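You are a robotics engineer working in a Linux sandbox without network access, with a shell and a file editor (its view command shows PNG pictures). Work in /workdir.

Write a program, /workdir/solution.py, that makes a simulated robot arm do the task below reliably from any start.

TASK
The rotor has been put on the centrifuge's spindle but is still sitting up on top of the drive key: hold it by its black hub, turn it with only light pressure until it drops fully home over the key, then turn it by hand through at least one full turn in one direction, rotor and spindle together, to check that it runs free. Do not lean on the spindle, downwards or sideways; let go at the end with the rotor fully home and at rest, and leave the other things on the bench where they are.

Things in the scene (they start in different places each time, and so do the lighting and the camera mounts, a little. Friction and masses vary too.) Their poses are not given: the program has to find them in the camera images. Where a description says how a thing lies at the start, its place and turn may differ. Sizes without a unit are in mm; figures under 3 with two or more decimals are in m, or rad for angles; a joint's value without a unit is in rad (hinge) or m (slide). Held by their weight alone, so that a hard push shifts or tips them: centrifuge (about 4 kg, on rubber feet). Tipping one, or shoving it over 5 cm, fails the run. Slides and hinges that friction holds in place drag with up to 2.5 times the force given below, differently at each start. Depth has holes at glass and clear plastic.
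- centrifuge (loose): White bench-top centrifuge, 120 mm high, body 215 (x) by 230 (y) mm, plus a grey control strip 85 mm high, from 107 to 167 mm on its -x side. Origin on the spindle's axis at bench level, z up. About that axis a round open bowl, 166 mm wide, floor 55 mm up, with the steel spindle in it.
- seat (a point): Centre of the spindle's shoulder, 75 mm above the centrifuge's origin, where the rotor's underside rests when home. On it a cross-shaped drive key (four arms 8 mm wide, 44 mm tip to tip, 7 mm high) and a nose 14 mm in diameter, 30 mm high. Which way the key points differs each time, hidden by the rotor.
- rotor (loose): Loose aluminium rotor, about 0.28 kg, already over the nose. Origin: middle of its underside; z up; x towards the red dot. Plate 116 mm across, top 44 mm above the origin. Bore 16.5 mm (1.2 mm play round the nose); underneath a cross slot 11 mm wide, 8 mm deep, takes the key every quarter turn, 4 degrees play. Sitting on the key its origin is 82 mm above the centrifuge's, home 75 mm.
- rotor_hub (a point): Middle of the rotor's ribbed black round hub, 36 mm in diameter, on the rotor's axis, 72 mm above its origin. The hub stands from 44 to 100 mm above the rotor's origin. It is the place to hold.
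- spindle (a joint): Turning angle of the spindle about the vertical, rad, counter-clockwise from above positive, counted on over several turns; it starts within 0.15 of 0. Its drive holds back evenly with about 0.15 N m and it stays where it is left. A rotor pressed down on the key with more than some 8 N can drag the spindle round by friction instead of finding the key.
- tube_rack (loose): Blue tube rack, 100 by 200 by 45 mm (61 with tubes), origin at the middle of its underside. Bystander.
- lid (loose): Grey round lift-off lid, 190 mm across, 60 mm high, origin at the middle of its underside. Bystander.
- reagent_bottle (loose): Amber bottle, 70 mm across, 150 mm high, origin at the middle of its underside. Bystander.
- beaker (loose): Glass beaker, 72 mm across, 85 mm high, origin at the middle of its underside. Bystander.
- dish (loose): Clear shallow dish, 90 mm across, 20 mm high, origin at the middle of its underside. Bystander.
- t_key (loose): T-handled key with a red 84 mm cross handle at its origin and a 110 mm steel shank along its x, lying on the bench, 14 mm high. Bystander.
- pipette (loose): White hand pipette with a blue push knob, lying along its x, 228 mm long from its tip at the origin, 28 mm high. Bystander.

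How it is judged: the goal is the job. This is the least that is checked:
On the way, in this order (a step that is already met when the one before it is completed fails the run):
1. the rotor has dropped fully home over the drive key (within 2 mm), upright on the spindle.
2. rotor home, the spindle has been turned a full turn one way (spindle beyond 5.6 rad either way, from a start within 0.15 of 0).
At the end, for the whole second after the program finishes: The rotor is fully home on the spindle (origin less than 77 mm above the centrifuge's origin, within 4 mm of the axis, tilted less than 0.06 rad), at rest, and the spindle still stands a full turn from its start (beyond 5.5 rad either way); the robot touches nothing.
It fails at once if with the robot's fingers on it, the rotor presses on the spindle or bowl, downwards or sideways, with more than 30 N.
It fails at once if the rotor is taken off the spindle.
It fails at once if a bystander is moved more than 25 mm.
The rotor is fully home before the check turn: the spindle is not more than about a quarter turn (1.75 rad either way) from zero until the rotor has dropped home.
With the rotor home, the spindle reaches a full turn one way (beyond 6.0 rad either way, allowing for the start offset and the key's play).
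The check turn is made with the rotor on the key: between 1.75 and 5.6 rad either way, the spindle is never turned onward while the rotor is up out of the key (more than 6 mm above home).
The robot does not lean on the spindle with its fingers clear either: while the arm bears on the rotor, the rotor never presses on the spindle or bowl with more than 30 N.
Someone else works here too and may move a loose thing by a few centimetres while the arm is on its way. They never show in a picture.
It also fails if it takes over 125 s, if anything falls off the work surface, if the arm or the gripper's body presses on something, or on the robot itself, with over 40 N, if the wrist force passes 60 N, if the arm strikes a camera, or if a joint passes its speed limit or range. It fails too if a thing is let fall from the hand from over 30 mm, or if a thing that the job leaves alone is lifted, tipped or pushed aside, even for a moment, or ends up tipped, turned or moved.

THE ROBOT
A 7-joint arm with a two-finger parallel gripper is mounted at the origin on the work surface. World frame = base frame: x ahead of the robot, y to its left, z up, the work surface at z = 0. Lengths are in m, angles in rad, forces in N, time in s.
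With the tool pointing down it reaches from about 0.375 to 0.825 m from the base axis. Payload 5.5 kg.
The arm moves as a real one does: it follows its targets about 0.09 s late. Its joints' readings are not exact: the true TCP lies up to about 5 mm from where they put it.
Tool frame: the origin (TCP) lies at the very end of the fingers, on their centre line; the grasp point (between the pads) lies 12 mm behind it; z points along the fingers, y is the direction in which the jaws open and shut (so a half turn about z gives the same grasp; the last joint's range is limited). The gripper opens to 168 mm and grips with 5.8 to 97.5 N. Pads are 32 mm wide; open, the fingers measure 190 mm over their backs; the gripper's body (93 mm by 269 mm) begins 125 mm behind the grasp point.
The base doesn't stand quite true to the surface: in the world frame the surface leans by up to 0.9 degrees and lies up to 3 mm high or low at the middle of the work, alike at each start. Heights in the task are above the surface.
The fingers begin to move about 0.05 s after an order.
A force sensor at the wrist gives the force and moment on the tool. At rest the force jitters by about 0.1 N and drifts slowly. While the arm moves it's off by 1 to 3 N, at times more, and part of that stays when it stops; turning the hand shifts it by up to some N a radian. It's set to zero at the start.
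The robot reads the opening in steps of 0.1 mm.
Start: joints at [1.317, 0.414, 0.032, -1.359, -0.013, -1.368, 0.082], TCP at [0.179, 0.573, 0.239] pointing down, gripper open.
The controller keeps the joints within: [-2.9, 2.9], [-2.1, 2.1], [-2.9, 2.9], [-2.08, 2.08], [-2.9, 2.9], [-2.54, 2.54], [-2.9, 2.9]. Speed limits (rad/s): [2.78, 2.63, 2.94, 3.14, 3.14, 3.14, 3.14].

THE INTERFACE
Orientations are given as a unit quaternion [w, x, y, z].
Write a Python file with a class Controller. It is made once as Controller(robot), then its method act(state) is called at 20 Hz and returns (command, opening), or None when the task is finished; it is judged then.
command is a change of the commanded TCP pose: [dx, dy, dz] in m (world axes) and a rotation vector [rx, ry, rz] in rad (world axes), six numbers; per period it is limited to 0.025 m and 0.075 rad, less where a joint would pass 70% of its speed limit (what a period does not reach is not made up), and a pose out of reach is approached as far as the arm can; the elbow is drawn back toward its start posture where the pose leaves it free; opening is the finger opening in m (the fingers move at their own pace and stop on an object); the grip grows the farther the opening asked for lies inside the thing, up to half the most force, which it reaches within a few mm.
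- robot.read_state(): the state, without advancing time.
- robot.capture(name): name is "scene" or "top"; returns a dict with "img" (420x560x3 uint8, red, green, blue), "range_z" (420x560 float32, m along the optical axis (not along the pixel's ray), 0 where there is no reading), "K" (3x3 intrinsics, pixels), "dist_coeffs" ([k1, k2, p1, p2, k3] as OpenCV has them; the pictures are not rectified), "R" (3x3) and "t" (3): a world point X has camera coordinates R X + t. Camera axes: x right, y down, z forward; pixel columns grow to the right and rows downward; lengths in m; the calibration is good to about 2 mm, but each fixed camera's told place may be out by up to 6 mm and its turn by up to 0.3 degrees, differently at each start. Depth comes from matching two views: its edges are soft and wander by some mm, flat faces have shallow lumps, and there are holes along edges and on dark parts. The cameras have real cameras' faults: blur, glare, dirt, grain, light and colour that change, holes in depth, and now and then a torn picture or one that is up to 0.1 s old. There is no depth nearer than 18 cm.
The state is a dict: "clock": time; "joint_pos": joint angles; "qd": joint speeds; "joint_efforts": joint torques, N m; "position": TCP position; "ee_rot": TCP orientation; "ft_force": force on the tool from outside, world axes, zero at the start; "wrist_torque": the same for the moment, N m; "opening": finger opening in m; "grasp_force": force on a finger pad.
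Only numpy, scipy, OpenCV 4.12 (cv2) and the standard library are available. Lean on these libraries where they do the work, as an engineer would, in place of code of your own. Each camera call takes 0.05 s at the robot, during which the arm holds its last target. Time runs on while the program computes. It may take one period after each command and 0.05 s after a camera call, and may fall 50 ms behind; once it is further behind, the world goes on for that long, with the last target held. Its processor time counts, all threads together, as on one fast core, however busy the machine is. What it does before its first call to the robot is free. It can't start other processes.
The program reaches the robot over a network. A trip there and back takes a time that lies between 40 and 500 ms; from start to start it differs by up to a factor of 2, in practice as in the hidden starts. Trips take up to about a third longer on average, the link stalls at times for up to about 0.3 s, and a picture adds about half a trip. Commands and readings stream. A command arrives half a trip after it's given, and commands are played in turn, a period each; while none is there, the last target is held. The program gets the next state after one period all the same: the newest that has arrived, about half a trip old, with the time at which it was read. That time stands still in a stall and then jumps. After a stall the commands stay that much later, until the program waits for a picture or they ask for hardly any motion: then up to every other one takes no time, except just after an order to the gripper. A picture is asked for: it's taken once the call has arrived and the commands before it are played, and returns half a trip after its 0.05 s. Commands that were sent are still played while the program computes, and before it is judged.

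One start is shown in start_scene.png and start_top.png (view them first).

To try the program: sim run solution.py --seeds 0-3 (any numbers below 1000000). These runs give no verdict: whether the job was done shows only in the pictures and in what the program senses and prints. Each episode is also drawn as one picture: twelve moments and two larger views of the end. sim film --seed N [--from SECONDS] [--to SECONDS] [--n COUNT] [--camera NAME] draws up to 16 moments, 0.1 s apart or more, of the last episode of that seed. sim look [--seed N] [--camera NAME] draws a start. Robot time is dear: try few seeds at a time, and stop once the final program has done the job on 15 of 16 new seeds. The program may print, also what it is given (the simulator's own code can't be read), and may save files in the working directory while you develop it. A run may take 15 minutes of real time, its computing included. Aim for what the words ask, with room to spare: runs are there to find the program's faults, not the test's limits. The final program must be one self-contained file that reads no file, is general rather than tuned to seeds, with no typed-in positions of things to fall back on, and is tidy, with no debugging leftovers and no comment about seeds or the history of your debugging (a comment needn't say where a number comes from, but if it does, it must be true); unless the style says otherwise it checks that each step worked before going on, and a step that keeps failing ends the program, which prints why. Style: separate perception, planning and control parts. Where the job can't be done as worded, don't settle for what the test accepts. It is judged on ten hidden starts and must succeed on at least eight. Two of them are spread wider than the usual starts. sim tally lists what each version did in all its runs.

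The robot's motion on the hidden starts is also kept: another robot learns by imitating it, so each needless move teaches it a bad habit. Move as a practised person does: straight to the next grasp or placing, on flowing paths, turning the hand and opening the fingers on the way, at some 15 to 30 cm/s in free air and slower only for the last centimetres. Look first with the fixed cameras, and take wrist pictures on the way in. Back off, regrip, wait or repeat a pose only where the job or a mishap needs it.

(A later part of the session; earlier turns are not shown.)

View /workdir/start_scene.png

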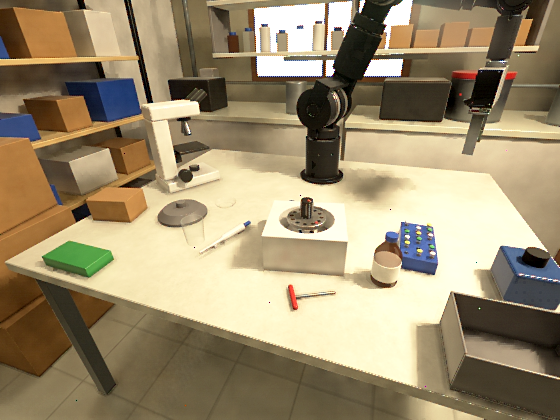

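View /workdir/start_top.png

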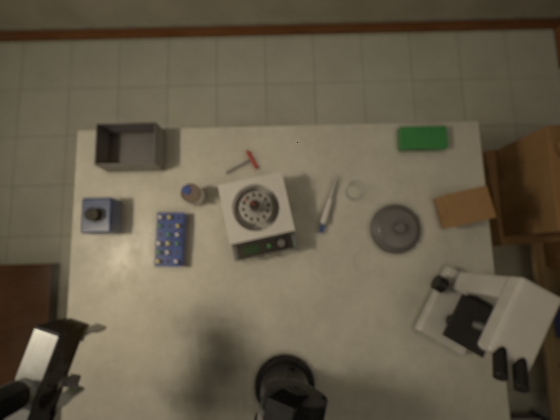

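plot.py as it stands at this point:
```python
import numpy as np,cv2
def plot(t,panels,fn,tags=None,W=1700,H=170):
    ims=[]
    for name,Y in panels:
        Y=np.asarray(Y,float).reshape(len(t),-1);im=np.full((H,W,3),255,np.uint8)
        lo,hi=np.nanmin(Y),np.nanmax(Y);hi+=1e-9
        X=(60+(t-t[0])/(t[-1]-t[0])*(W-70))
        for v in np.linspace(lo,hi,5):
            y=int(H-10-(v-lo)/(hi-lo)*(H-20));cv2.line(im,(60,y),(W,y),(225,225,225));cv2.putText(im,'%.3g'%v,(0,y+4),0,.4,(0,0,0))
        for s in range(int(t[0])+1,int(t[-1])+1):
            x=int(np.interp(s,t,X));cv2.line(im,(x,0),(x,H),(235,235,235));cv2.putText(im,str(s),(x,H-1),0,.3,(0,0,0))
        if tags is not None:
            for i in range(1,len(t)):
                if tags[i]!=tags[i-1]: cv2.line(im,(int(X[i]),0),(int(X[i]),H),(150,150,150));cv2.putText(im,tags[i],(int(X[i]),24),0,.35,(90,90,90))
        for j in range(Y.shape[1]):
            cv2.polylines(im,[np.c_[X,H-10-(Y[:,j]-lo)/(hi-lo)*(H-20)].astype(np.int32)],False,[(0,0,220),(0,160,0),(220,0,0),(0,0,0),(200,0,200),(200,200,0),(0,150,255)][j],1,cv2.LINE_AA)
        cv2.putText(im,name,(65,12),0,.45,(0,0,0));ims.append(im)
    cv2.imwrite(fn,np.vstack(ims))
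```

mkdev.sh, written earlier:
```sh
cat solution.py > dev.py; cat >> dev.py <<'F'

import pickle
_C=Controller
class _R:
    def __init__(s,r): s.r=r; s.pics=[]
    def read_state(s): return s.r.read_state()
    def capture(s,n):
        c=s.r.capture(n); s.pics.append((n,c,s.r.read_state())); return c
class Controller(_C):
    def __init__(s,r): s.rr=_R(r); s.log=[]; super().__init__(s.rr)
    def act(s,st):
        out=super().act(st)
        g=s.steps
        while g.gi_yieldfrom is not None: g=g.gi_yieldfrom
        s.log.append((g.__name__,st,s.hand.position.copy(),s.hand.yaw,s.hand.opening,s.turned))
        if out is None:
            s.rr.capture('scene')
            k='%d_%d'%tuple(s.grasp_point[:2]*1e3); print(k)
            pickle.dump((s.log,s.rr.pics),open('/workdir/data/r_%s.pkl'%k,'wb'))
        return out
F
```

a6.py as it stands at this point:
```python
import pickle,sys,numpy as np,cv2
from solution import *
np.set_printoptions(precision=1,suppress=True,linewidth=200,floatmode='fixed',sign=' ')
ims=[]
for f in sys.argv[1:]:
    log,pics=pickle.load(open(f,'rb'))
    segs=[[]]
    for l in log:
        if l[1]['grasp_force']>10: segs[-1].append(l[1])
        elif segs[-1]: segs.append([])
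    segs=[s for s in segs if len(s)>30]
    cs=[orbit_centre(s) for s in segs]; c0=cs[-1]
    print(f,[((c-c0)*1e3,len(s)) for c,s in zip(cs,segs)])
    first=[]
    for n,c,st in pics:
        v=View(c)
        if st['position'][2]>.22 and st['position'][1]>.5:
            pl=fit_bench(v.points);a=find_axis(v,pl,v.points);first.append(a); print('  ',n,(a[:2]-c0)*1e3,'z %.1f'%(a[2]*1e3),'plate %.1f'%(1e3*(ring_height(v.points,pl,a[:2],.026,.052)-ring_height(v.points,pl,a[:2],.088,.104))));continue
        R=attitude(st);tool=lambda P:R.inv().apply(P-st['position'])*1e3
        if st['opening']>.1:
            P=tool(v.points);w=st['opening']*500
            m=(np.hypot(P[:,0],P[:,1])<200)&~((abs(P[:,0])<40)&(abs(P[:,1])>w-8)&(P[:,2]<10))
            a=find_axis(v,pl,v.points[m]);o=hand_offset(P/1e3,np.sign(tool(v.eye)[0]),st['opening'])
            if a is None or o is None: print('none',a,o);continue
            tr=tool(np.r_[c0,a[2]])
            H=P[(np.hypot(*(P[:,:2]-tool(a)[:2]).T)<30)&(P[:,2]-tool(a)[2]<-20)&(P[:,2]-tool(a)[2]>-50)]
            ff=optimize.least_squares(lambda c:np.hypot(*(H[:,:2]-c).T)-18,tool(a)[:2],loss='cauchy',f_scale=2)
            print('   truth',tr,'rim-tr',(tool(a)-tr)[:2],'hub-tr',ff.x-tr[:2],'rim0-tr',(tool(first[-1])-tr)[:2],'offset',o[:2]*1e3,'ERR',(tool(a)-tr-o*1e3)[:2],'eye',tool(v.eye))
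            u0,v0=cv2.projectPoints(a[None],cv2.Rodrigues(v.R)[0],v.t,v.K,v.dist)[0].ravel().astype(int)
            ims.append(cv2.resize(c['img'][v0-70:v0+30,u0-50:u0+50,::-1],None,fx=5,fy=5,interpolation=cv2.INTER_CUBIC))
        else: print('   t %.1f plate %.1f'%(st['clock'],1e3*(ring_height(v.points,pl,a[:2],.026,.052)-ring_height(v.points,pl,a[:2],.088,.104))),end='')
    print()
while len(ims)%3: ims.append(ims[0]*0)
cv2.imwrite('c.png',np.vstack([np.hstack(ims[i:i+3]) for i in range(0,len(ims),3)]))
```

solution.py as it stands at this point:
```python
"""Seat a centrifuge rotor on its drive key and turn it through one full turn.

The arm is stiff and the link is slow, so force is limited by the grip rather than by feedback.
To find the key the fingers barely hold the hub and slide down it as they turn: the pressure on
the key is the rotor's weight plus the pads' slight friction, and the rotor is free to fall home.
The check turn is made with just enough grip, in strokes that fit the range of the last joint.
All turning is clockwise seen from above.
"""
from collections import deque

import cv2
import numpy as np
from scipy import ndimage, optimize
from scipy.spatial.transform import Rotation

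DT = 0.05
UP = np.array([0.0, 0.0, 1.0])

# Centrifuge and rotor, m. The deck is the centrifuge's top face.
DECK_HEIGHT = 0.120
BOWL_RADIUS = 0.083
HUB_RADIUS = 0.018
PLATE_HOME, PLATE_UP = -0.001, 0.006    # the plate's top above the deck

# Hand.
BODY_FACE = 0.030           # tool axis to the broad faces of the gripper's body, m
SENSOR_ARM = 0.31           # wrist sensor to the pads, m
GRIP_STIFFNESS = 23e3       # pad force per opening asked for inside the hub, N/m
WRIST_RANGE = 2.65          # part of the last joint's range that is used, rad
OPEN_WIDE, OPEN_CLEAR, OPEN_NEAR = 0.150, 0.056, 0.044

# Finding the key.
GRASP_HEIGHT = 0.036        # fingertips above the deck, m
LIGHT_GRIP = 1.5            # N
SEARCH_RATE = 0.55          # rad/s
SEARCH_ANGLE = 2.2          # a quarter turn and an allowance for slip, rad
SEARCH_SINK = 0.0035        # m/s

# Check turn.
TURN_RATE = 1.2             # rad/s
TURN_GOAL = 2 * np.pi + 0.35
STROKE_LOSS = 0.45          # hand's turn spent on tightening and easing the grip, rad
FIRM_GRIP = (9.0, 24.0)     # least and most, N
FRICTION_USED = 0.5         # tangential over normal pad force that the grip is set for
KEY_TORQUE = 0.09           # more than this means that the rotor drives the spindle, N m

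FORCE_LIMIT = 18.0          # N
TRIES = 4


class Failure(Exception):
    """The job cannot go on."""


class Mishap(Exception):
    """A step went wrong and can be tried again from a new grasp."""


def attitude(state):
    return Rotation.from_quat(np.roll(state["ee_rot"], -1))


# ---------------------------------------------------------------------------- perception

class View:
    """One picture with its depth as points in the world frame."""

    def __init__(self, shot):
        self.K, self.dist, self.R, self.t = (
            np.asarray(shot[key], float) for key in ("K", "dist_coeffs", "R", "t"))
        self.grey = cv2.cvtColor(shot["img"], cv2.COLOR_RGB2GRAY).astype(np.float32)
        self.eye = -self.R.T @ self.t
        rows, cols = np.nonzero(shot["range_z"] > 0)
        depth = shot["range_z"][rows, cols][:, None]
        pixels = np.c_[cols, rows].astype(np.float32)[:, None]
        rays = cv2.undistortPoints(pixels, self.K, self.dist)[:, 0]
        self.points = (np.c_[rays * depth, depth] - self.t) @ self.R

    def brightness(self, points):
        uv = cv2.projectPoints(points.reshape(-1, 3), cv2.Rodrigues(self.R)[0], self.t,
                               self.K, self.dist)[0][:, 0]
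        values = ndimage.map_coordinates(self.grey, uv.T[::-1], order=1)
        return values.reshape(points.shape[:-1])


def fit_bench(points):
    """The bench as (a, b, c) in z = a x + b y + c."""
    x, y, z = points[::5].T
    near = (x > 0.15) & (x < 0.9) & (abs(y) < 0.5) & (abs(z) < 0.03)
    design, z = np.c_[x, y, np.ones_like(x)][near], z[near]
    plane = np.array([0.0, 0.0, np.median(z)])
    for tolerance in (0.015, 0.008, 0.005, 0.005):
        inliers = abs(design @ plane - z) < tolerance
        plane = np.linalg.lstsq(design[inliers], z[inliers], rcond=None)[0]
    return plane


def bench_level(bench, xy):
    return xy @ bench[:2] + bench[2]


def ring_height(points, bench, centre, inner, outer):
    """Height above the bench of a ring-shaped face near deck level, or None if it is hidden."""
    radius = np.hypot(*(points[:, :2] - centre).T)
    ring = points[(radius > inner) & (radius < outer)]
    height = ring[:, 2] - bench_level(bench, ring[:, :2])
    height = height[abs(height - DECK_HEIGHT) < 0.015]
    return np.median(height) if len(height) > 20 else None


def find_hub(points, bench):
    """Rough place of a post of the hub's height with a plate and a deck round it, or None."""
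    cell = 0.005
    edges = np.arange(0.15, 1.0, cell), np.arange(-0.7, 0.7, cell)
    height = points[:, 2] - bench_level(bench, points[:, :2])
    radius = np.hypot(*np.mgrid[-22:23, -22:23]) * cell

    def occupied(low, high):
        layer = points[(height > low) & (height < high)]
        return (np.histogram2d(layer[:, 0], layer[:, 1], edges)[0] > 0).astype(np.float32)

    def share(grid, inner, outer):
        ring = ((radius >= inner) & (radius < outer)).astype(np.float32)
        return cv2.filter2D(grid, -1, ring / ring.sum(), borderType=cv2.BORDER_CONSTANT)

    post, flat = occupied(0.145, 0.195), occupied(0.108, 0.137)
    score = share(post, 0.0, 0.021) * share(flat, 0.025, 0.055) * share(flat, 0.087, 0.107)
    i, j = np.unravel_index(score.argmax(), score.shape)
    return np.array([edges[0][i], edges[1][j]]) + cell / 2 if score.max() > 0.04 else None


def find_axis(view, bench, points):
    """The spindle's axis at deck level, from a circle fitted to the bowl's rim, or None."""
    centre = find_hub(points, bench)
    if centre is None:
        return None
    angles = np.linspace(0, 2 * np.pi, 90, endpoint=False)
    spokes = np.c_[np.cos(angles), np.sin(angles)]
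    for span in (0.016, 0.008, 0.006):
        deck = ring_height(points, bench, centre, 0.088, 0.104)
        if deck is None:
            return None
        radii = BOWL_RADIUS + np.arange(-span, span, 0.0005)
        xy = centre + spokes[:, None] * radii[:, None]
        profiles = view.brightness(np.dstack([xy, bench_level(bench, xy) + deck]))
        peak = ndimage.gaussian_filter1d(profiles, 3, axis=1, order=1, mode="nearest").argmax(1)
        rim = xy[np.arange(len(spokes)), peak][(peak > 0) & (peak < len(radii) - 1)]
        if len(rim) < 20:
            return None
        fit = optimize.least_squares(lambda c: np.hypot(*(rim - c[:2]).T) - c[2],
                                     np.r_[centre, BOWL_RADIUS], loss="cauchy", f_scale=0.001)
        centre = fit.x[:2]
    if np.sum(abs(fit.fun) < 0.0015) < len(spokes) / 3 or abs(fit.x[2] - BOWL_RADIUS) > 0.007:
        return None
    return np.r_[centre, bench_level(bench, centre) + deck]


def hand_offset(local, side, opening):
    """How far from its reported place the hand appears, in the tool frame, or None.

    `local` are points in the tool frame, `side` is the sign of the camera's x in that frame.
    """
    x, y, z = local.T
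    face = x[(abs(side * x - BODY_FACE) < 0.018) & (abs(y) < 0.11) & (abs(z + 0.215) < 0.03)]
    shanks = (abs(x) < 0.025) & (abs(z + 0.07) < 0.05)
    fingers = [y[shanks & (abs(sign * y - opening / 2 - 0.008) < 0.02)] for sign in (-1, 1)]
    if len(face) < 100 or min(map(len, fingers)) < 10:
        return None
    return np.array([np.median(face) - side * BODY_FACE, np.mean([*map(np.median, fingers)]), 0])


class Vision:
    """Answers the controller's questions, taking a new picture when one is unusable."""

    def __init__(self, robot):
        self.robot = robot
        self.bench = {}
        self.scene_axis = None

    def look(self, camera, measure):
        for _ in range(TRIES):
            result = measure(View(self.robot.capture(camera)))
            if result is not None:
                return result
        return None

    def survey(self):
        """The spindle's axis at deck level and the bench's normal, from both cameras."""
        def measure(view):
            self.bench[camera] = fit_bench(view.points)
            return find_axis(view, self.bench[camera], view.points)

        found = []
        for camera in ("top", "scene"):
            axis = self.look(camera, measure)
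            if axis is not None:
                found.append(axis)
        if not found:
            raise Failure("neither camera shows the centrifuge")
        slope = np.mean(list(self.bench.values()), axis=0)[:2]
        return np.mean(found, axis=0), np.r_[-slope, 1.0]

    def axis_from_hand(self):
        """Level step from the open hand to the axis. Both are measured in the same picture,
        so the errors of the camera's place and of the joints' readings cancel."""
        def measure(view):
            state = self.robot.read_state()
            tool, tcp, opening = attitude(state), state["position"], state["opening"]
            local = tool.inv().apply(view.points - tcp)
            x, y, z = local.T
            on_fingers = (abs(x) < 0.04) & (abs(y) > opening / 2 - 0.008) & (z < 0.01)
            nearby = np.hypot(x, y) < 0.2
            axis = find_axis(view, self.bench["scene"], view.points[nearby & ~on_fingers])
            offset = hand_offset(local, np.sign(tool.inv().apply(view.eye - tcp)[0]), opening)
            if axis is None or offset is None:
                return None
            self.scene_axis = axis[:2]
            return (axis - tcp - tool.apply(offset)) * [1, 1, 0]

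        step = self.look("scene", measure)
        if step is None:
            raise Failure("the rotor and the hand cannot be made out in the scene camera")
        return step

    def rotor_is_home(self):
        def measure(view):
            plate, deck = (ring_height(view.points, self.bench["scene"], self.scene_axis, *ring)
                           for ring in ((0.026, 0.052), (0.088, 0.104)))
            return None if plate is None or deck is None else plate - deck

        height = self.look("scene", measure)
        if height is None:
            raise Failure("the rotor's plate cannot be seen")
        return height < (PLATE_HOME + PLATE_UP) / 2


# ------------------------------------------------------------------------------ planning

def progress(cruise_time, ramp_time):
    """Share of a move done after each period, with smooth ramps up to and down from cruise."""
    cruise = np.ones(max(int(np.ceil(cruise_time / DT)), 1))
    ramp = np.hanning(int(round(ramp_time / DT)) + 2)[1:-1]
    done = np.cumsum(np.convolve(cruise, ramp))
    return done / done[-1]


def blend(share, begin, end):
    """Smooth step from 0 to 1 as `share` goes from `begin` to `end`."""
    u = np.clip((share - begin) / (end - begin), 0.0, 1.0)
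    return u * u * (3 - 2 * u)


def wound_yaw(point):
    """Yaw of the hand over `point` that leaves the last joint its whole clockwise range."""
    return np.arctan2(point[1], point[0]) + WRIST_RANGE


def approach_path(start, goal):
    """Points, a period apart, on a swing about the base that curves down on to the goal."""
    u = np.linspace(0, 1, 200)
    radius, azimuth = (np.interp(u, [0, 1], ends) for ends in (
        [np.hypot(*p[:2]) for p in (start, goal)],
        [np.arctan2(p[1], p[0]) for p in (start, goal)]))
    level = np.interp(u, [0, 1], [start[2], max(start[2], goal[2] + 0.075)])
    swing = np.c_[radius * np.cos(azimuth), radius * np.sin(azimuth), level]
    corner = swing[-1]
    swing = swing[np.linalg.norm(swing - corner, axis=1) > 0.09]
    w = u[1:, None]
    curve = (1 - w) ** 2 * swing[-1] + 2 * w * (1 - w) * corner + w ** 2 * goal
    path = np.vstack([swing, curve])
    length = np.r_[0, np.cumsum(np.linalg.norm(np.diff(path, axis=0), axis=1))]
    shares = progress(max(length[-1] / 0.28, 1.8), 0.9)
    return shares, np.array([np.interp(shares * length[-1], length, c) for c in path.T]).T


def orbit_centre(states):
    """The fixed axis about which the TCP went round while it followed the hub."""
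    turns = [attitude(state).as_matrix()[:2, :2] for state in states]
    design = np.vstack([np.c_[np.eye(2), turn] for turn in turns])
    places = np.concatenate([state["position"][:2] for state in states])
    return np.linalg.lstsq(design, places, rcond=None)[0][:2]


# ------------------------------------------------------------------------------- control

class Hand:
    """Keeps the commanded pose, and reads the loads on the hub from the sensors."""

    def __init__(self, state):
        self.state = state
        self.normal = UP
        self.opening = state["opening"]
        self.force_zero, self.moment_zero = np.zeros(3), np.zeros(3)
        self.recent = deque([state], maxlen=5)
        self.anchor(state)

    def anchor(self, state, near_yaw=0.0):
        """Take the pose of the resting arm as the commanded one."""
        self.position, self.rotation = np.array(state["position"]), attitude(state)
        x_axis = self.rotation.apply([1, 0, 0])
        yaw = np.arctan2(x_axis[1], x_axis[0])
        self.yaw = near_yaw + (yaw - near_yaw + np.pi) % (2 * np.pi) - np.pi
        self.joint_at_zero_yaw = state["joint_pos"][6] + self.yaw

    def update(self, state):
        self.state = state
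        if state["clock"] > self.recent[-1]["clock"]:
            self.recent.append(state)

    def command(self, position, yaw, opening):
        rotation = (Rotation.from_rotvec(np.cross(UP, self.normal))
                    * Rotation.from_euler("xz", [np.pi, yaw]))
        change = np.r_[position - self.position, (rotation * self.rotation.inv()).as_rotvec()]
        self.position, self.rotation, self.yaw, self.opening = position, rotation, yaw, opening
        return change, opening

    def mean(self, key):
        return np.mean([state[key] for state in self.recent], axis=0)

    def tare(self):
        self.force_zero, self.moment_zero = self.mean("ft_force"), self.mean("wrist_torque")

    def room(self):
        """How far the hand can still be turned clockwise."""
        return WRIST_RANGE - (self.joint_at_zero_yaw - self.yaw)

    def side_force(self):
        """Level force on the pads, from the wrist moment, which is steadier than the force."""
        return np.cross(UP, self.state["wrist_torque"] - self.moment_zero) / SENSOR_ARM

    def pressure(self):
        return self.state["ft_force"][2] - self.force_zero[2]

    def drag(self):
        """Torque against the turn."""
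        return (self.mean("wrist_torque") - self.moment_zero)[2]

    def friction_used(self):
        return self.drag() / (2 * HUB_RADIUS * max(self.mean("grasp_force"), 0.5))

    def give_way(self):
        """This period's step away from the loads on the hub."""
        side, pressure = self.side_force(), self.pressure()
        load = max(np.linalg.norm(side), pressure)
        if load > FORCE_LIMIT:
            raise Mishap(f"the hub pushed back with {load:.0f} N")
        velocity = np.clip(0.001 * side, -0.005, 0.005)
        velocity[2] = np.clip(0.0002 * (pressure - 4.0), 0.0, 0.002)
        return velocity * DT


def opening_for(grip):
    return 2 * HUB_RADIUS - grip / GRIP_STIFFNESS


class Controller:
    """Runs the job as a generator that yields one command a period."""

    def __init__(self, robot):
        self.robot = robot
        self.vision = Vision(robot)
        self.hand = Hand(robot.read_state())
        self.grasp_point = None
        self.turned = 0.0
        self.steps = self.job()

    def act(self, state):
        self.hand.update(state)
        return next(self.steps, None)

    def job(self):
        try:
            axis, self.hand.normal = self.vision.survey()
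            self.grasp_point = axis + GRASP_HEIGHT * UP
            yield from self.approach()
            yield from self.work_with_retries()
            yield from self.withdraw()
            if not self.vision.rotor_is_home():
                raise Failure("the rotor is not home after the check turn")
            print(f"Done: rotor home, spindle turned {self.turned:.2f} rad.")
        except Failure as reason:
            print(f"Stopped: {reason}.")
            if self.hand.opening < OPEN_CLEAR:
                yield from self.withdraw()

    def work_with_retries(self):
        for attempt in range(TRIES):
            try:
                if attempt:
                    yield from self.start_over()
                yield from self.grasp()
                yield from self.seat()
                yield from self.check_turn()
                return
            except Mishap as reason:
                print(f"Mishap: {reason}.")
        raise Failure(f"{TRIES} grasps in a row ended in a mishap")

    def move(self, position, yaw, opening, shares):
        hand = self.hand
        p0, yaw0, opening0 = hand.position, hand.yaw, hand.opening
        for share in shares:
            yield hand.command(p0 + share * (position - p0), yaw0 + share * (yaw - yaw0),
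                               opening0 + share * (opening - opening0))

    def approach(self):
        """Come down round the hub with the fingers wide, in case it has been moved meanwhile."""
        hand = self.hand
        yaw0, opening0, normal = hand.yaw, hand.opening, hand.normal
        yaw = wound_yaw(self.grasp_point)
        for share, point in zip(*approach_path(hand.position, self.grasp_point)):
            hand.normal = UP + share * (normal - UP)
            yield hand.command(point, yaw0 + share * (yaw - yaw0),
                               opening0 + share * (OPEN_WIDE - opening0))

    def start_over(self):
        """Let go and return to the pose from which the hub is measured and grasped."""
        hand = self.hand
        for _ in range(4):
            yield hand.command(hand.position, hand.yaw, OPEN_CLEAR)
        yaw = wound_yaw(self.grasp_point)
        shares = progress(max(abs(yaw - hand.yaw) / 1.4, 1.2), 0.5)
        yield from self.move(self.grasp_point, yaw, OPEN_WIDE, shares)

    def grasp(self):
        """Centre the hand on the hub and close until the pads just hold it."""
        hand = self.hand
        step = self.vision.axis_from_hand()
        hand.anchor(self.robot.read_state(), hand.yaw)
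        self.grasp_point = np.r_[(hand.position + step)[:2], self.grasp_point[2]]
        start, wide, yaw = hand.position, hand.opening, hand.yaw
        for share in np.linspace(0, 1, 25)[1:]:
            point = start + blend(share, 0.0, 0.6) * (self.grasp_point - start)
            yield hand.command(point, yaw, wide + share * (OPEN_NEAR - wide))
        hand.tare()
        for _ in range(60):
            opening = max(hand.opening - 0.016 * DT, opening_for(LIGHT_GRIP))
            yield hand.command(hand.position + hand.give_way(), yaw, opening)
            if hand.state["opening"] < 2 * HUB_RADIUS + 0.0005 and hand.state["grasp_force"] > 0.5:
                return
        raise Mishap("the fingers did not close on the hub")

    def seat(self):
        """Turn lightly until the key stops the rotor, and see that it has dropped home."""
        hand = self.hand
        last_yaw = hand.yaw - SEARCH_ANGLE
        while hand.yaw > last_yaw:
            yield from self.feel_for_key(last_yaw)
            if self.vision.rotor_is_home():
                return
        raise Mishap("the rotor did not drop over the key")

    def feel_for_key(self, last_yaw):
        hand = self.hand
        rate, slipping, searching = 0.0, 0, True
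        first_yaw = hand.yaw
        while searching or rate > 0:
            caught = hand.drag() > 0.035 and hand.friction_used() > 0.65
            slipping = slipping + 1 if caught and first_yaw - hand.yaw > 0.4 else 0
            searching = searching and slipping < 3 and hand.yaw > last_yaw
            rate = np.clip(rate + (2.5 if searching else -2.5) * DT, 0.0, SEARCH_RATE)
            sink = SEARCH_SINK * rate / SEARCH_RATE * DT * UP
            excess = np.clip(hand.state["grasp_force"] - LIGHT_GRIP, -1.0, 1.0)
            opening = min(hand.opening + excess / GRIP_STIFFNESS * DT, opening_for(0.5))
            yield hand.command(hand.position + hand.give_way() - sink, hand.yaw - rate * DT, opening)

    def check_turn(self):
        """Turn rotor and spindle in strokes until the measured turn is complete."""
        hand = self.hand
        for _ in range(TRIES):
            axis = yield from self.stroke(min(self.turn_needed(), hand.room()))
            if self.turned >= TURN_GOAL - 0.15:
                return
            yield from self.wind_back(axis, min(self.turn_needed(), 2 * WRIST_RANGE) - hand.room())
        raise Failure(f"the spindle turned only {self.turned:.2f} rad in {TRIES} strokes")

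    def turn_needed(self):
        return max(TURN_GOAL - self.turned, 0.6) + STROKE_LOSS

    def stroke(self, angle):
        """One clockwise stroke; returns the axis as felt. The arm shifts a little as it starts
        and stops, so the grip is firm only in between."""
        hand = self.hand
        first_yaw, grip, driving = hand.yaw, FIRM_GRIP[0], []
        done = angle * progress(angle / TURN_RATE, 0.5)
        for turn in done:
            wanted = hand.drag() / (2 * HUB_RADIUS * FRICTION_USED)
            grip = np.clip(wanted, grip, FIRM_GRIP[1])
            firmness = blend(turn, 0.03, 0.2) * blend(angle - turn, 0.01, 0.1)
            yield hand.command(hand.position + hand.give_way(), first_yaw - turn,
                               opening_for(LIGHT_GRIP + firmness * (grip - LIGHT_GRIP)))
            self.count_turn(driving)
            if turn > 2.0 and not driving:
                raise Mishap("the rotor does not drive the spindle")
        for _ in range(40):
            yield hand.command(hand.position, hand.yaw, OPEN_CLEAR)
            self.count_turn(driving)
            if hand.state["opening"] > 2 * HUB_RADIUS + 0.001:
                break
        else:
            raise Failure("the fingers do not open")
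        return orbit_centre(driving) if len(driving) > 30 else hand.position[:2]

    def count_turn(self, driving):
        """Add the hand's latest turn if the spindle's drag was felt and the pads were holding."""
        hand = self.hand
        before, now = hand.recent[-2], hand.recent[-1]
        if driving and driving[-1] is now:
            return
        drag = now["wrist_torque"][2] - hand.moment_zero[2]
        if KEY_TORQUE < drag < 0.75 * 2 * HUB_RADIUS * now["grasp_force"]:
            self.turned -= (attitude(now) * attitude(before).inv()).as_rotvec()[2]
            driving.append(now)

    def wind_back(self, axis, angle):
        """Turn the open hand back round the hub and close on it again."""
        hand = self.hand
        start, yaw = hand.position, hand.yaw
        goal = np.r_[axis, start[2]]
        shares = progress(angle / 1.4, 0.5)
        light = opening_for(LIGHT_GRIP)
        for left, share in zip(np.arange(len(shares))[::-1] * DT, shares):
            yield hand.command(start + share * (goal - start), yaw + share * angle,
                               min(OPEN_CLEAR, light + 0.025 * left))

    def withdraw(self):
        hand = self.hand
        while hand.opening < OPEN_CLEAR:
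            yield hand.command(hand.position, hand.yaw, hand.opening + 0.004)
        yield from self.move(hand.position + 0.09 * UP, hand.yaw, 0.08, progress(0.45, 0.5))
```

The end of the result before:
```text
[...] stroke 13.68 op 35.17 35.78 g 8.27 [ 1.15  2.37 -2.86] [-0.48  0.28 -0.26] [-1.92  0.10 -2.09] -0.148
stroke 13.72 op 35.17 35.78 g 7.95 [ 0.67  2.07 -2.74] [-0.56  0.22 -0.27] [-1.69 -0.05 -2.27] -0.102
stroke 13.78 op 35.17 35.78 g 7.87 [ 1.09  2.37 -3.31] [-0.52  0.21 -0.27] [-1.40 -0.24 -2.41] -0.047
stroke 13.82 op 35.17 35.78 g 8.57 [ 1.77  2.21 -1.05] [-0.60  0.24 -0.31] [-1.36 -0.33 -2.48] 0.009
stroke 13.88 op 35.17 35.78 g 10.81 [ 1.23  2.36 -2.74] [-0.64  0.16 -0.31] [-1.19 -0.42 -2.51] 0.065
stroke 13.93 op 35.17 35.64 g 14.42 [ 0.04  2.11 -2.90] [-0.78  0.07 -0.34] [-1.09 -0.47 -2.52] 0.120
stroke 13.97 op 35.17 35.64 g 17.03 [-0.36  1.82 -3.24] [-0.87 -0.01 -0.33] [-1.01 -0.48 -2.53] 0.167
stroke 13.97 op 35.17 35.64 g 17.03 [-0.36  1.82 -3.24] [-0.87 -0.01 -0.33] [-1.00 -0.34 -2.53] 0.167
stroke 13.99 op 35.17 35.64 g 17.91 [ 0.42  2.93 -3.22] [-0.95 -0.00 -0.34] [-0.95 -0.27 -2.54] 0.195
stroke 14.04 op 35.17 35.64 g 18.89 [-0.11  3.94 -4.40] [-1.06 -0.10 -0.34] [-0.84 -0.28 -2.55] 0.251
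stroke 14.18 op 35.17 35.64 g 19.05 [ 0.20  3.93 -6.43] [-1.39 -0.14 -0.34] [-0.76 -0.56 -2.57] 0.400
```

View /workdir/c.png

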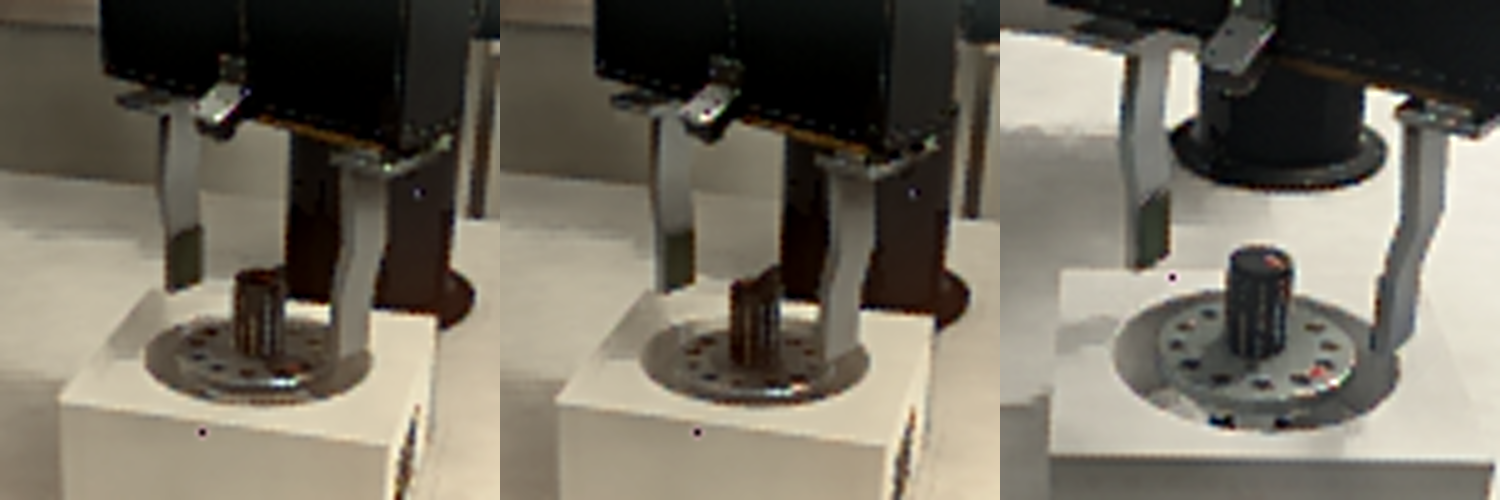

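```bash
cd /workdir; cat > a7.py <<'E'
import pickle,sys,numpy as np
from plot import plot
log,pics=pickle.load(open(sys.argv[1],'rb'))
L=[l for l in log if float(sys.argv[2])<l[1]['clock']<float(sys.argv[3])]
g=lambda k:np.array([l[1][k] for l in L])
t=g('clock');q=g('joint_pos');p=g('position');pc=np.array([l[2] for l in L]);pd=np.array([np.interp(t-.55,t,pc[:,i]) for i in range(3)]).T
e=g('joint_efforts');e-=e.mean(0)
plot(t,[('err',(p-pd)*1e3),('q1 q3 q5',q[:,[0,2,4]]-q[0,[0,2,4]]),('q2 q4 q6',q[:,[1,3,5]]-q[0,[1,3,5]]),('q7',q[:,6]),('tau 1 3 5',e[:,[0,2,4]]),('tau 2 4 6',e[:,[1,3,5]]),('Fz',g('ft_force')[:,2])],'a.png',[l[0] for l in L],H=190)
E
python3 a7.py data/r_616_113.pkl 4.5 28
```

View /workdir/a.png

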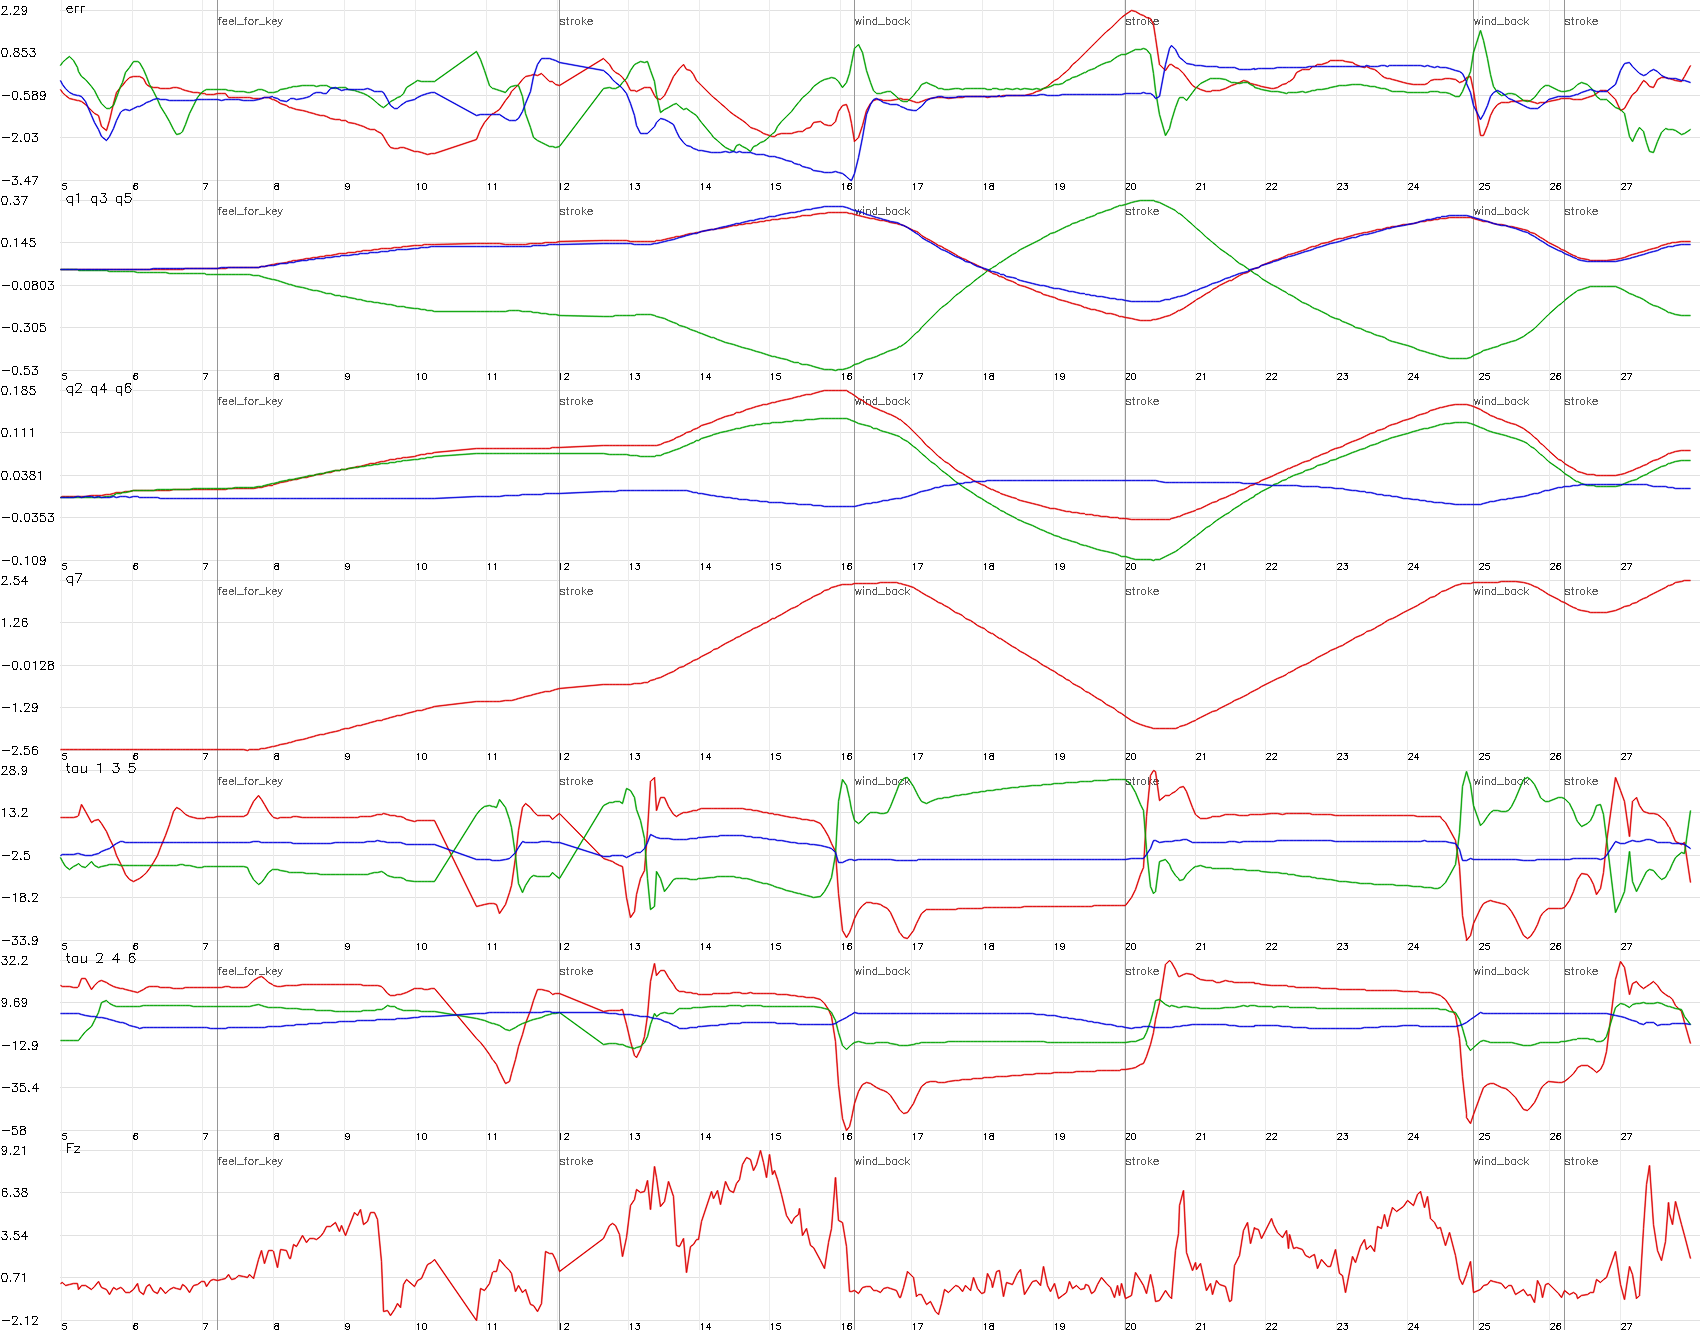

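```bash
cd /workdir; python3 - <<'E'
s=open('solution.py').read()
def rep(a,b):
    global s
    assert s.count(a)==1,a
    s=s.replace(a,b)
def between(a,b,new):
    global s
    i=s.index(a); j=s.index(b,i) if b else len(s)
    s=s[:i]+new+s[j:]
between("PLATE_HOME, PLATE_UP","class Failure",'''PLATE_HOME = 0.0015         # the plate's top is less than this above the deck when home
HUB_GIVE = 0.001            # the loose rotor's give at the hub under a side force, m/N

# Hand.
BODY_FACE = 0.030           # tool axis to the broad faces of the gripper's body, m
SENSOR_ARM = 0.31           # wrist sensor to the pads, m
GRIP_STIFFNESS = 23e3       # pad force per opening asked for inside the hub, N/m
WRIST_RANGE = 2.65          # part of the last joint's range that is used, rad
TURN_ACCEL = 2.5            # rad/s^2
OPEN_WIDE, OPEN_CLEAR, OPEN_LOOSE = 0.150, 0.056, 0.043

# Finding the key.
GRASP_HEIGHT = 0.035        # fingertips above the deck, m
LIGHT_GRIP = 1.3            # N
SEARCH_RATE = 0.5           # rad/s
SEARCH_ANGLE = 2.2          # a quarter turn and an allowance for slip, rad
SEARCH_SINK = 0.005         # m/rad

# Check turn.
TURN_RATE = 1.2             # rad/s
FULL_TURN = 2 * np.pi + 0.1
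TURN_GOAL = FULL_TURN + 0.3
STROKE_SPARE = 0.7          # hand's turn allowed for tightening and easing the grip, rad
FIRM_GRIP = 14.0            # N, until the spindle's drag has been felt
GRIP_RANGE = (9.0, 22.0)    # N
FRICTION_SET = 0.55         # tangential over normal pad force that the grip is set for
FRICTION_SLIP = 0.7         # above this the pads are taken to be slipping
KEY_TORQUE = 0.09           # more than this means that the rotor drives the spindle, N m

FORCE_LIMIT = 18.0          # N
TRIES = 4


''')
between("def hand_offset","class Vision",'''def hand_offset(local, eye, opening):
    """How far from its reported place the hand appears, in the tool frame, or None.

    The body's flat face gives the offset along x, and the fingers give it across the line of
    sight. The points `local` and the camera's place `eye` are in the tool frame.
    """
    x, y, z = local.T
    side = np.sign(eye[0])
    across = np.array([-eye[1], eye[0]]) / np.hypot(*eye[:2])
    face = x[(abs(side * x - BODY_FACE) < 0.018) & (abs(y) < 0.11) & (abs(z + 0.215) < 0.03)]
    shanks = abs(z + 0.07) < 0.05
    fingers = [local[shanks & (np.hypot(x, y - sign * (opening / 2 + 0.008)) < 0.035), :2] @ across
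               for sign in (-1, 1)]
    if len(face) < 100 or min(map(len, fingers)) < 10:
        return None
    middle = np.mean([np.percentile(finger, [15, 85]) for finger in fingers])
    return np.r_[np.linalg.solve([[1, 0], across], [np.median(face) - side * BODY_FACE, middle]), 0]


''')
rep('''        """Level step from the open hand to the axis. Both are measured in the same picture,
        so the errors of the camera's place and of the joints' readings cancel."""''','''        """The axis (x, y) in the arm's own coordinates. It is measured against the open hand in
        one picture, so the errors of the camera's place and of the joints' readings cancel."""''')
rep("np.sign(tool.inv().apply(view.eye - tcp)[0])","tool.inv().apply(view.eye - tcp)")
rep("return (axis - tcp - tool.apply(offset)) * [1, 1, 0]","return (axis - tool.apply(offset))[:2]")
rep('''        step = self.look("scene", measure)
        if step is None:''','''        axis = self.look("scene", measure)
        if axis is None:''')
rep("        return step\n","        return axis\n")
rep("(PLATE_HOME + PLATE_UP) / 2","PLATE_HOME")
between("def orbit_centre","# ------------------------------------------------------------------------------- control",'''def next_rate(rate, top_rate, remaining):
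    """Turning rate for the next period: up to `top_rate`, and down to rest in `remaining` rad."""
    wanted = min(top_rate, np.sqrt(2 * TURN_ACCEL * max(remaining, 0.0)))
    return np.clip(wanted, rate - 2 * TURN_ACCEL * DT, rate + TURN_ACCEL * DT)


def opening_for(grip):
    return 2 * HUB_RADIUS - grip / GRIP_STIFFNESS


''')
rep('''# ------------------------------------------------------------------------------ planning
''','''class FeltAxis:
    """Least-squares place of the axis: the camera's estimate, refined by touch.

    A held hub lies midway between the pads, which places the axis along the jaws' direction;
    as the hand turns, that covers both coordinates.
    """

    def __init__(self, seen):
        camera_weight = 3.0
        self.normal_matrix, self.weighted = camera_weight * np.eye(2), camera_weight * seen

    def add(self, tcp, jaws, side_force):
        along = np.outer(jaws[:2], jaws[:2])
        self.normal_matrix += along
        self.weighted += along @ (tcp + HUB_GIVE * side_force)[:2]

    def place(self):
        return np.linalg.solve(self.normal_matrix, self.weighted)


class TurnCounter:
    """Adds up the hand's turn while the spindle's drag is felt and the pads are not slipping."""

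    def __init__(self):
        self.angle = 0.0
        self.drags = deque(maxlen=12)

    def add(self, turn, drag, grip):
        if drag > KEY_TORQUE and grip > 0.7 * GRIP_RANGE[0]:
            self.drags.append(drag)
            if drag < FRICTION_SLIP * 2 * HUB_RADIUS * grip:
                self.angle += turn

    def grip_needed(self):
        if len(self.drags) < 4:
            return FIRM_GRIP
        return np.clip(np.mean(self.drags) / (FRICTION_SET * 2 * HUB_RADIUS), *GRIP_RANGE)


# ------------------------------------------------------------------------------ planning
''')
between("class Hand:",None,'''class Hand:
    """Keeps the commanded pose, and reads the loads on the hub from the sensors."""

    def __init__(self, state):
        self.state = state
        self.recent = deque([state], maxlen=5)
        self.position, self.rotation = np.array(state["position"]), attitude(state)
        self.yaw = self.true_yaw = np.arctan2(*self.rotation.apply([1, 0, 0])[1::-1])
        self.opening = state["opening"]
        self.normal = UP
        self.last_yaw = None
        self.force_zero, self.moment_zero = np.zeros(3), np.zeros(3)

    def update(self, state):
        """Take in a state; returns the clockwise turn since the last, or None if it is not new."""
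        if state["clock"] <= self.state["clock"]:
            return None
        turn = -(attitude(state) * attitude(self.state).inv()).as_rotvec()[2]
        self.true_yaw -= turn
        self.state = state
        self.recent.append(state)
        return turn

    def command(self, position, yaw, opening):
        rotation = (Rotation.from_rotvec(np.cross(UP, self.normal))
                    * Rotation.from_euler("xz", [np.pi, yaw]))
        change = np.r_[position - self.position, (rotation * self.rotation.inv()).as_rotvec()]
        self.position, self.rotation, self.yaw, self.opening = position, rotation, yaw, opening
        return change, opening

    def settle(self, state):
        """With the arm at rest: make up for any move that fell short, and note the wrist's room."""
        if np.linalg.norm(state["position"] - self.position) > 0.006:
            self.position, self.rotation = np.array(state["position"]), attitude(state)
        self.last_yaw = self.yaw - (WRIST_RANGE - state["joint_pos"][6])

    def room(self):
        """How far the hand can still be turned clockwise."""
        return self.yaw - self.last_yaw

    def mean(self, key):
        return np.mean([state[key] for state in self.recent], axis=0)

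    def tare(self):
        self.force_zero, self.moment_zero = self.mean("ft_force"), self.mean("wrist_torque")

    def jaws(self):
        return attitude(self.state).apply([0, 1, 0])

    def side_force(self):
        """Level force on the pads, from the wrist moment, which is steadier than the force."""
        return np.cross(UP, self.state["wrist_torque"] - self.moment_zero) / SENSOR_ARM

    def drag(self):
        """Torque against the turn."""
        return self.state["wrist_torque"][2] - self.moment_zero[2]

    def pads_slip(self):
        """Whether lightly closed pads are sliding round a hub that has stopped."""
        drag = (self.mean("wrist_torque") - self.moment_zero)[2]
        return drag > max(0.03, FRICTION_SLIP * 2 * HUB_RADIUS * self.mean("grasp_force"))

    def give_way(self, side_force):
        """This period's step along `side_force`, and upwards if the rotor is being pressed."""
        pressure = self.state["ft_force"][2] - self.force_zero[2]
        load = max(np.linalg.norm(self.side_force()), pressure)
        if load > FORCE_LIMIT:
            raise Mishap(f"the hub pushed back with {load:.0f} N")
        velocity = np.clip(0.0009 * side_force, -0.008, 0.008)
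        velocity[2] = np.clip(0.0002 * (pressure - 3.0), 0.0, 0.002)
        return velocity * DT


class Controller:
    """Runs the job as a generator that yields one command a period."""

    def __init__(self, robot):
        self.robot = robot
        self.vision = Vision(robot)
        self.hand = Hand(robot.read_state())
        self.grasp_point = None
        self.axis = None
        self.counter = None     # there once the rotor is home
        self.steps = self.job()

    def act(self, state):
        hand = self.hand
        turn = hand.update(state)
        if turn is not None and self.axis and state["grasp_force"] > 0.3:
            if state["opening"] < 2 * HUB_RADIUS + 0.0005:
                self.axis.add(state["position"], hand.jaws(), hand.side_force())
            if self.counter:
                self.counter.add(turn, hand.drag(), state["grasp_force"])
        return next(self.steps, None)

    def job(self):
        try:
            axis, normal = self.vision.survey()
            self.grasp_point = axis + GRASP_HEIGHT * UP
            yield from self.approach(normal)
            yield from self.work_with_retries()
            print(f"Done: the rotor is home and was turned {self.counter.angle:.2f} rad.")
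        except Failure as reason:
            print(f"Stopped: {reason}.")
            if self.hand.position[2] < (self.grasp_point is not None and self.grasp_point[2] + 0.02):
                yield from self.withdraw()

    def work_with_retries(self):
        for attempt in range(TRIES):
            try:
                if attempt:
                    yield from self.start_over()
                yield from self.grasp()
                if not self.counter:
                    yield from self.seat()
                yield from self.check_turn()
                yield from self.withdraw()
                self.check_result()
                return
            except Mishap as reason:
                print(f"Mishap: {reason}.")
        raise Failure(f"{TRIES} grasps in a row ended in a mishap")

    def move(self, position, yaw, opening, shares):
        hand = self.hand
        p0, yaw0, opening0 = hand.position, hand.yaw, hand.opening
        for share in shares:
            yield hand.command(p0 + share * (position - p0), yaw0 + share * (yaw - yaw0),
                               opening0 + share * (opening - opening0))

    def approach(self, normal):
        """Come down round the hub with the fingers wide, in case it has been moved meanwhile."""
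        hand = self.hand
        yaw0, opening0 = hand.yaw, hand.opening
        yaw = wound_yaw(self.grasp_point)
        for share, point in zip(*approach_path(hand.position, self.grasp_point)):
            hand.normal = UP + share * (normal - UP)
            yield hand.command(point, yaw0 + share * (yaw - yaw0),
                               opening0 + share * (OPEN_WIDE - opening0))

    def grasp(self):
        """Centre the hand on the hub and close until the pads just hold it."""
        hand = self.hand
        seen = self.vision.axis_from_hand()
        hand.settle(self.robot.read_state())
        self.axis = FeltAxis(seen)
        self.grasp_point = np.r_[seen, self.grasp_point[2]]
        start, wide = hand.position, hand.opening
        for share in np.linspace(0, 1, 25)[1:]:
            point = start + blend(share, 0.0, 0.6) * (self.grasp_point - start)
            yield hand.command(point, hand.yaw, wide + share * (OPEN_LOOSE - wide))
        hand.tare()
        for _ in range(60):
            opening = max(hand.opening - 0.016 * DT, opening_for(LIGHT_GRIP))
            yield hand.command(hand.position + hand.give_way(hand.side_force()), hand.yaw, opening)
            if hand.state["opening"] < 2 * HUB_RADIUS + 0.0005 and hand.state["grasp_force"] > 0.5:
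                return
        raise Mishap("the fingers did not close on the hub")

    def seat(self):
        """Turn lightly until the key stops the rotor, and see that it has dropped home."""
        hand = self.hand
        end_yaw = hand.yaw - SEARCH_ANGLE
        while hand.yaw > end_yaw:
            yield from self.feel_for_key(end_yaw)
            if self.vision.rotor_is_home():
                self.counter = TurnCounter()
                return
        raise Mishap("the rotor did not drop over the key")

    def feel_for_key(self, end_yaw):
        """Ends with the fingers loose round the axis, so that nothing holds the rotor up."""
        hand = self.hand
        start_yaw, rate, slipping = hand.yaw, 0.0, 0
        while slipping < 3 and hand.yaw > end_yaw:
            rate = next_rate(rate, SEARCH_RATE, np.inf)
            # A push across the jaws that lasts as they turn means that the axis lies off
            # along the pads too, so the hand gives way ahead of the turn.
            push = (hand.side_force() @ hand.jaws()) * hand.jaws()
            step = hand.give_way(push - 0.7 * np.cross(UP, push)) - SEARCH_SINK * rate * DT * UP
            opening = max(hand.opening - 0.03 * DT, opening_for(LIGHT_GRIP))
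            yield hand.command(hand.position + step, hand.yaw - rate * DT, opening)
            slipping = slipping + 1 if hand.pads_slip() and hand.true_yaw < start_yaw - 0.1 else 0
        start = hand.position
        goal = np.r_[self.axis.place(), start[2]]
        for share in np.linspace(0, 1, 7)[1:]:
            yield hand.command(start + blend(share, 0.0, 1.0) * (goal - start),
                               hand.yaw - (1 - share) * rate * DT, OPEN_LOOSE)

    def check_turn(self):
        """Turn rotor and spindle in strokes until the measured turn is complete."""
        for _ in range(TRIES):
            yield from self.stroke()
            if self.turn_left() < 0.1:
                return
            yield from self.wind_back(min(self.turn_left() + STROKE_SPARE, 2 * WRIST_RANGE))
        raise Failure(f"the spindle turned only {self.counter.angle:.2f} rad in {TRIES} strokes")

    def turn_left(self):
        """What is left of the check turn once the commands under way have been played."""
        return TURN_GOAL - self.counter.angle - (self.hand.true_yaw - self.hand.yaw)

    def stroke(self):
        """One clockwise stroke, slower while the hub pushes back. The arm shifts a little as it
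        starts and stops, so the grip is firm only in between."""
        hand = self.hand
        start_yaw, counted, loose, rate = hand.yaw, self.counter.angle, hand.opening, 0.0
        while (remaining := min(self.turn_left(), hand.room())) > 0.005:
            side = hand.side_force()
            rate = next_rate(rate, TURN_RATE * 5.0 / max(np.linalg.norm(side), 5.0), remaining)
            turn = start_yaw - hand.yaw
            firmness = blend(turn, 0.1, 0.3) * blend(remaining, 0.02, 0.12)
            grip = LIGHT_GRIP + firmness * (self.counter.grip_needed() - LIGHT_GRIP)
            opening = loose + blend(turn, 0.0, 0.12) * (opening_for(grip) - loose)
            yield hand.command(hand.position + hand.give_way(side),
                               hand.yaw - min(rate * DT, remaining), opening)
            if start_yaw - hand.true_yaw > 1.2 and self.counter.angle - counted < 0.1:
                self.counter = None
                raise Mishap("the rotor does not drive the spindle")
        yield from self.let_go()

    def let_go(self):
        hand = self.hand
        for _ in range(3):
            yield hand.command(hand.position, hand.yaw, max(hand.opening, OPEN_CLEAR))

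    def wind_back(self, angle):
        """Turn the loose hand back round the hub, centring it on the axis as felt."""
        goal = np.r_[self.axis.place(), self.hand.position[2]]
        yield from self.move(goal, self.hand.yaw + angle, OPEN_LOOSE, progress(angle / 1.4, 0.5))

    def withdraw(self):
        hand = self.hand
        yield from self.move(hand.position + 0.09 * UP, hand.yaw, 0.08, progress(0.45, 0.5))

    def check_result(self):
        if not self.vision.rotor_is_home():
            self.counter = None
            raise Mishap("the rotor is not home after the check turn")
        if self.counter.angle < FULL_TURN:
            raise Mishap(f"the check turn came to only {self.counter.angle:.2f} rad")

    def start_over(self):
        """Let go and return to the pose from which the hub is measured and grasped."""
        yield from self.let_go()
        yaw = wound_yaw(self.grasp_point)
        shares = progress(max(abs(yaw - self.hand.yaw) / 1.4, 1.2), 0.5)
        yield from self.move(self.grasp_point, yaw, OPEN_WIDE, shares)
''')
rep('''            if self.hand.position[2] < (self.grasp_point is not None and self.grasp_point[2] + 0.02):
                yield from self.withdraw()''','''            if self.grasp_point is not None:
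                yield from self.let_go()
                yield from self.withdraw()''')
rep('''        hand = self.hand
        yield from self.move(hand.position + 0.09 * UP, hand.yaw, 0.08, progress(0.45, 0.5))''','''        hand = self.hand
        clear = np.r_[hand.position[:2], self.grasp_point[2] + 0.08]
        yield from self.move(clear, hand.yaw, hand.opening, progress(0.45, 0.5))''')
open('solution.py','w').write(s)
a=open('a6.py').read()
a=a.replace("np.sign(tool(v.eye)[0])","tool(v.eye)/1e3").replace("ims=[]\n",'''ims=[]
def orbit_centre(states):
    f=FeltAxis(np.zeros(2));f.normal_matrix*=0
    for s in states: f.add(s['position'],attitude(s).apply([0,1,0]),np.cross(UP,s['wrist_torque'])/SENSOR_ARM)
    return f.place()
''',1).replace("grasp_force']>10","grasp_force']>7")
open('a6.py','w').write(a)
E
sed -i 's/s.turned))/s.counter.angle if s.counter else 0))/' mkdev.sh; python3 a6.py data/r_*.pkl; mkdir -p old; mv data/r_* old/; sh mkdev.sh; sim run dev.py --seeds 2-4
```

```text
data/r_426_12.pkl [(array([-4.1, -8.8]), 34), (array([ 0.0,  0.0]), 85)]
   top [ 4.9  6.1] z 117.9 plate 7.3
   scene [-4.3  6.8] z 114.6 plate 3.5
   truth [-1.8 -6.3 38.7] rim-tr [ 6.7  4.1] hub-tr [ 9.4  4.5] rim0-tr [ 6.8  4.2] offset [ 4.1  1.5] ERR [ 2.6  2.6] eye [-711.7  642.3 -397.0]
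   t 10.8 plate -0.7   truth [-1.5 -1.8 37.0] rim-tr [ 6.5  6.4] hub-tr [ 6.9  1.9] rim0-tr [ 6.9  4.1] offset [ 4.4  1.1] ERR [ 2.1  5.3] eye [-703.7  656.1 -396.6]
   t 20.7 plate -2.1   t 33.9 plate -2.7   t 34.4 plate -2.3
data/r_616_113.pkl [(array([-4.2, -3.5]), 51), (array([ 0.0,  0.0]), 75)]
   top [-10.3   4.9] z 121.8 plate 6.6
   scene [-2.0 -1.3] z 114.7 plate 5.1
   truth [-5.3 -0.6 40.9] rim-tr [ 1.3 -1.1] hub-tr [ 1.8 -1.3] rim0-tr [ 1.5 -1.8] offset [ 0.7 -1.9] ERR [ 0.6  0.8] eye [-645.7  346.2 -371.6]
   t 10.8 plate 2.6   t 12.6 plate -0.4   t 32.7 plate -0.1   t 33.1 plate -0.7
seed 2: ran (27.27 s, 0.18 s of it while the program computed)
  peaks (forces smoothed over 0.04 s; joint_speed as a share of its limit): {'wrist_N': 9.89, 'joint_speed': 0.44}
  printed:
    Done: the rotor is home and was turned 6.58 rad.
    425_12
seed 3: ran (25.12 s, 0.18 s of it while the program computed)
  peaks (forces smoothed over 0.04 s; joint_speed as a share of its limit): {'wrist_N': 12.59, 'joint_speed': 0.42}
  printed:
    Done: the rotor is home and was turned 6.62 rad.
    514_194
seed 4: ran (27.6 s, 0.2 s of it while the program computed)
  peaks (forces smoothed over 0.04 s; joint_speed as a share of its limit): {'wrist_N': 11.59, 'joint_speed': 0.43}
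  printed:
    Done: the rotor is home and was turned 6.61 rad.
    563_49
seed 2 drawn, picture: /workdir/pics/film_14_2.png
seed 3 drawn, picture: /workdir/pics/film_14_3.png
seed 4 drawn, picture: /workdir/pics/film_14_4.png
3 run
```

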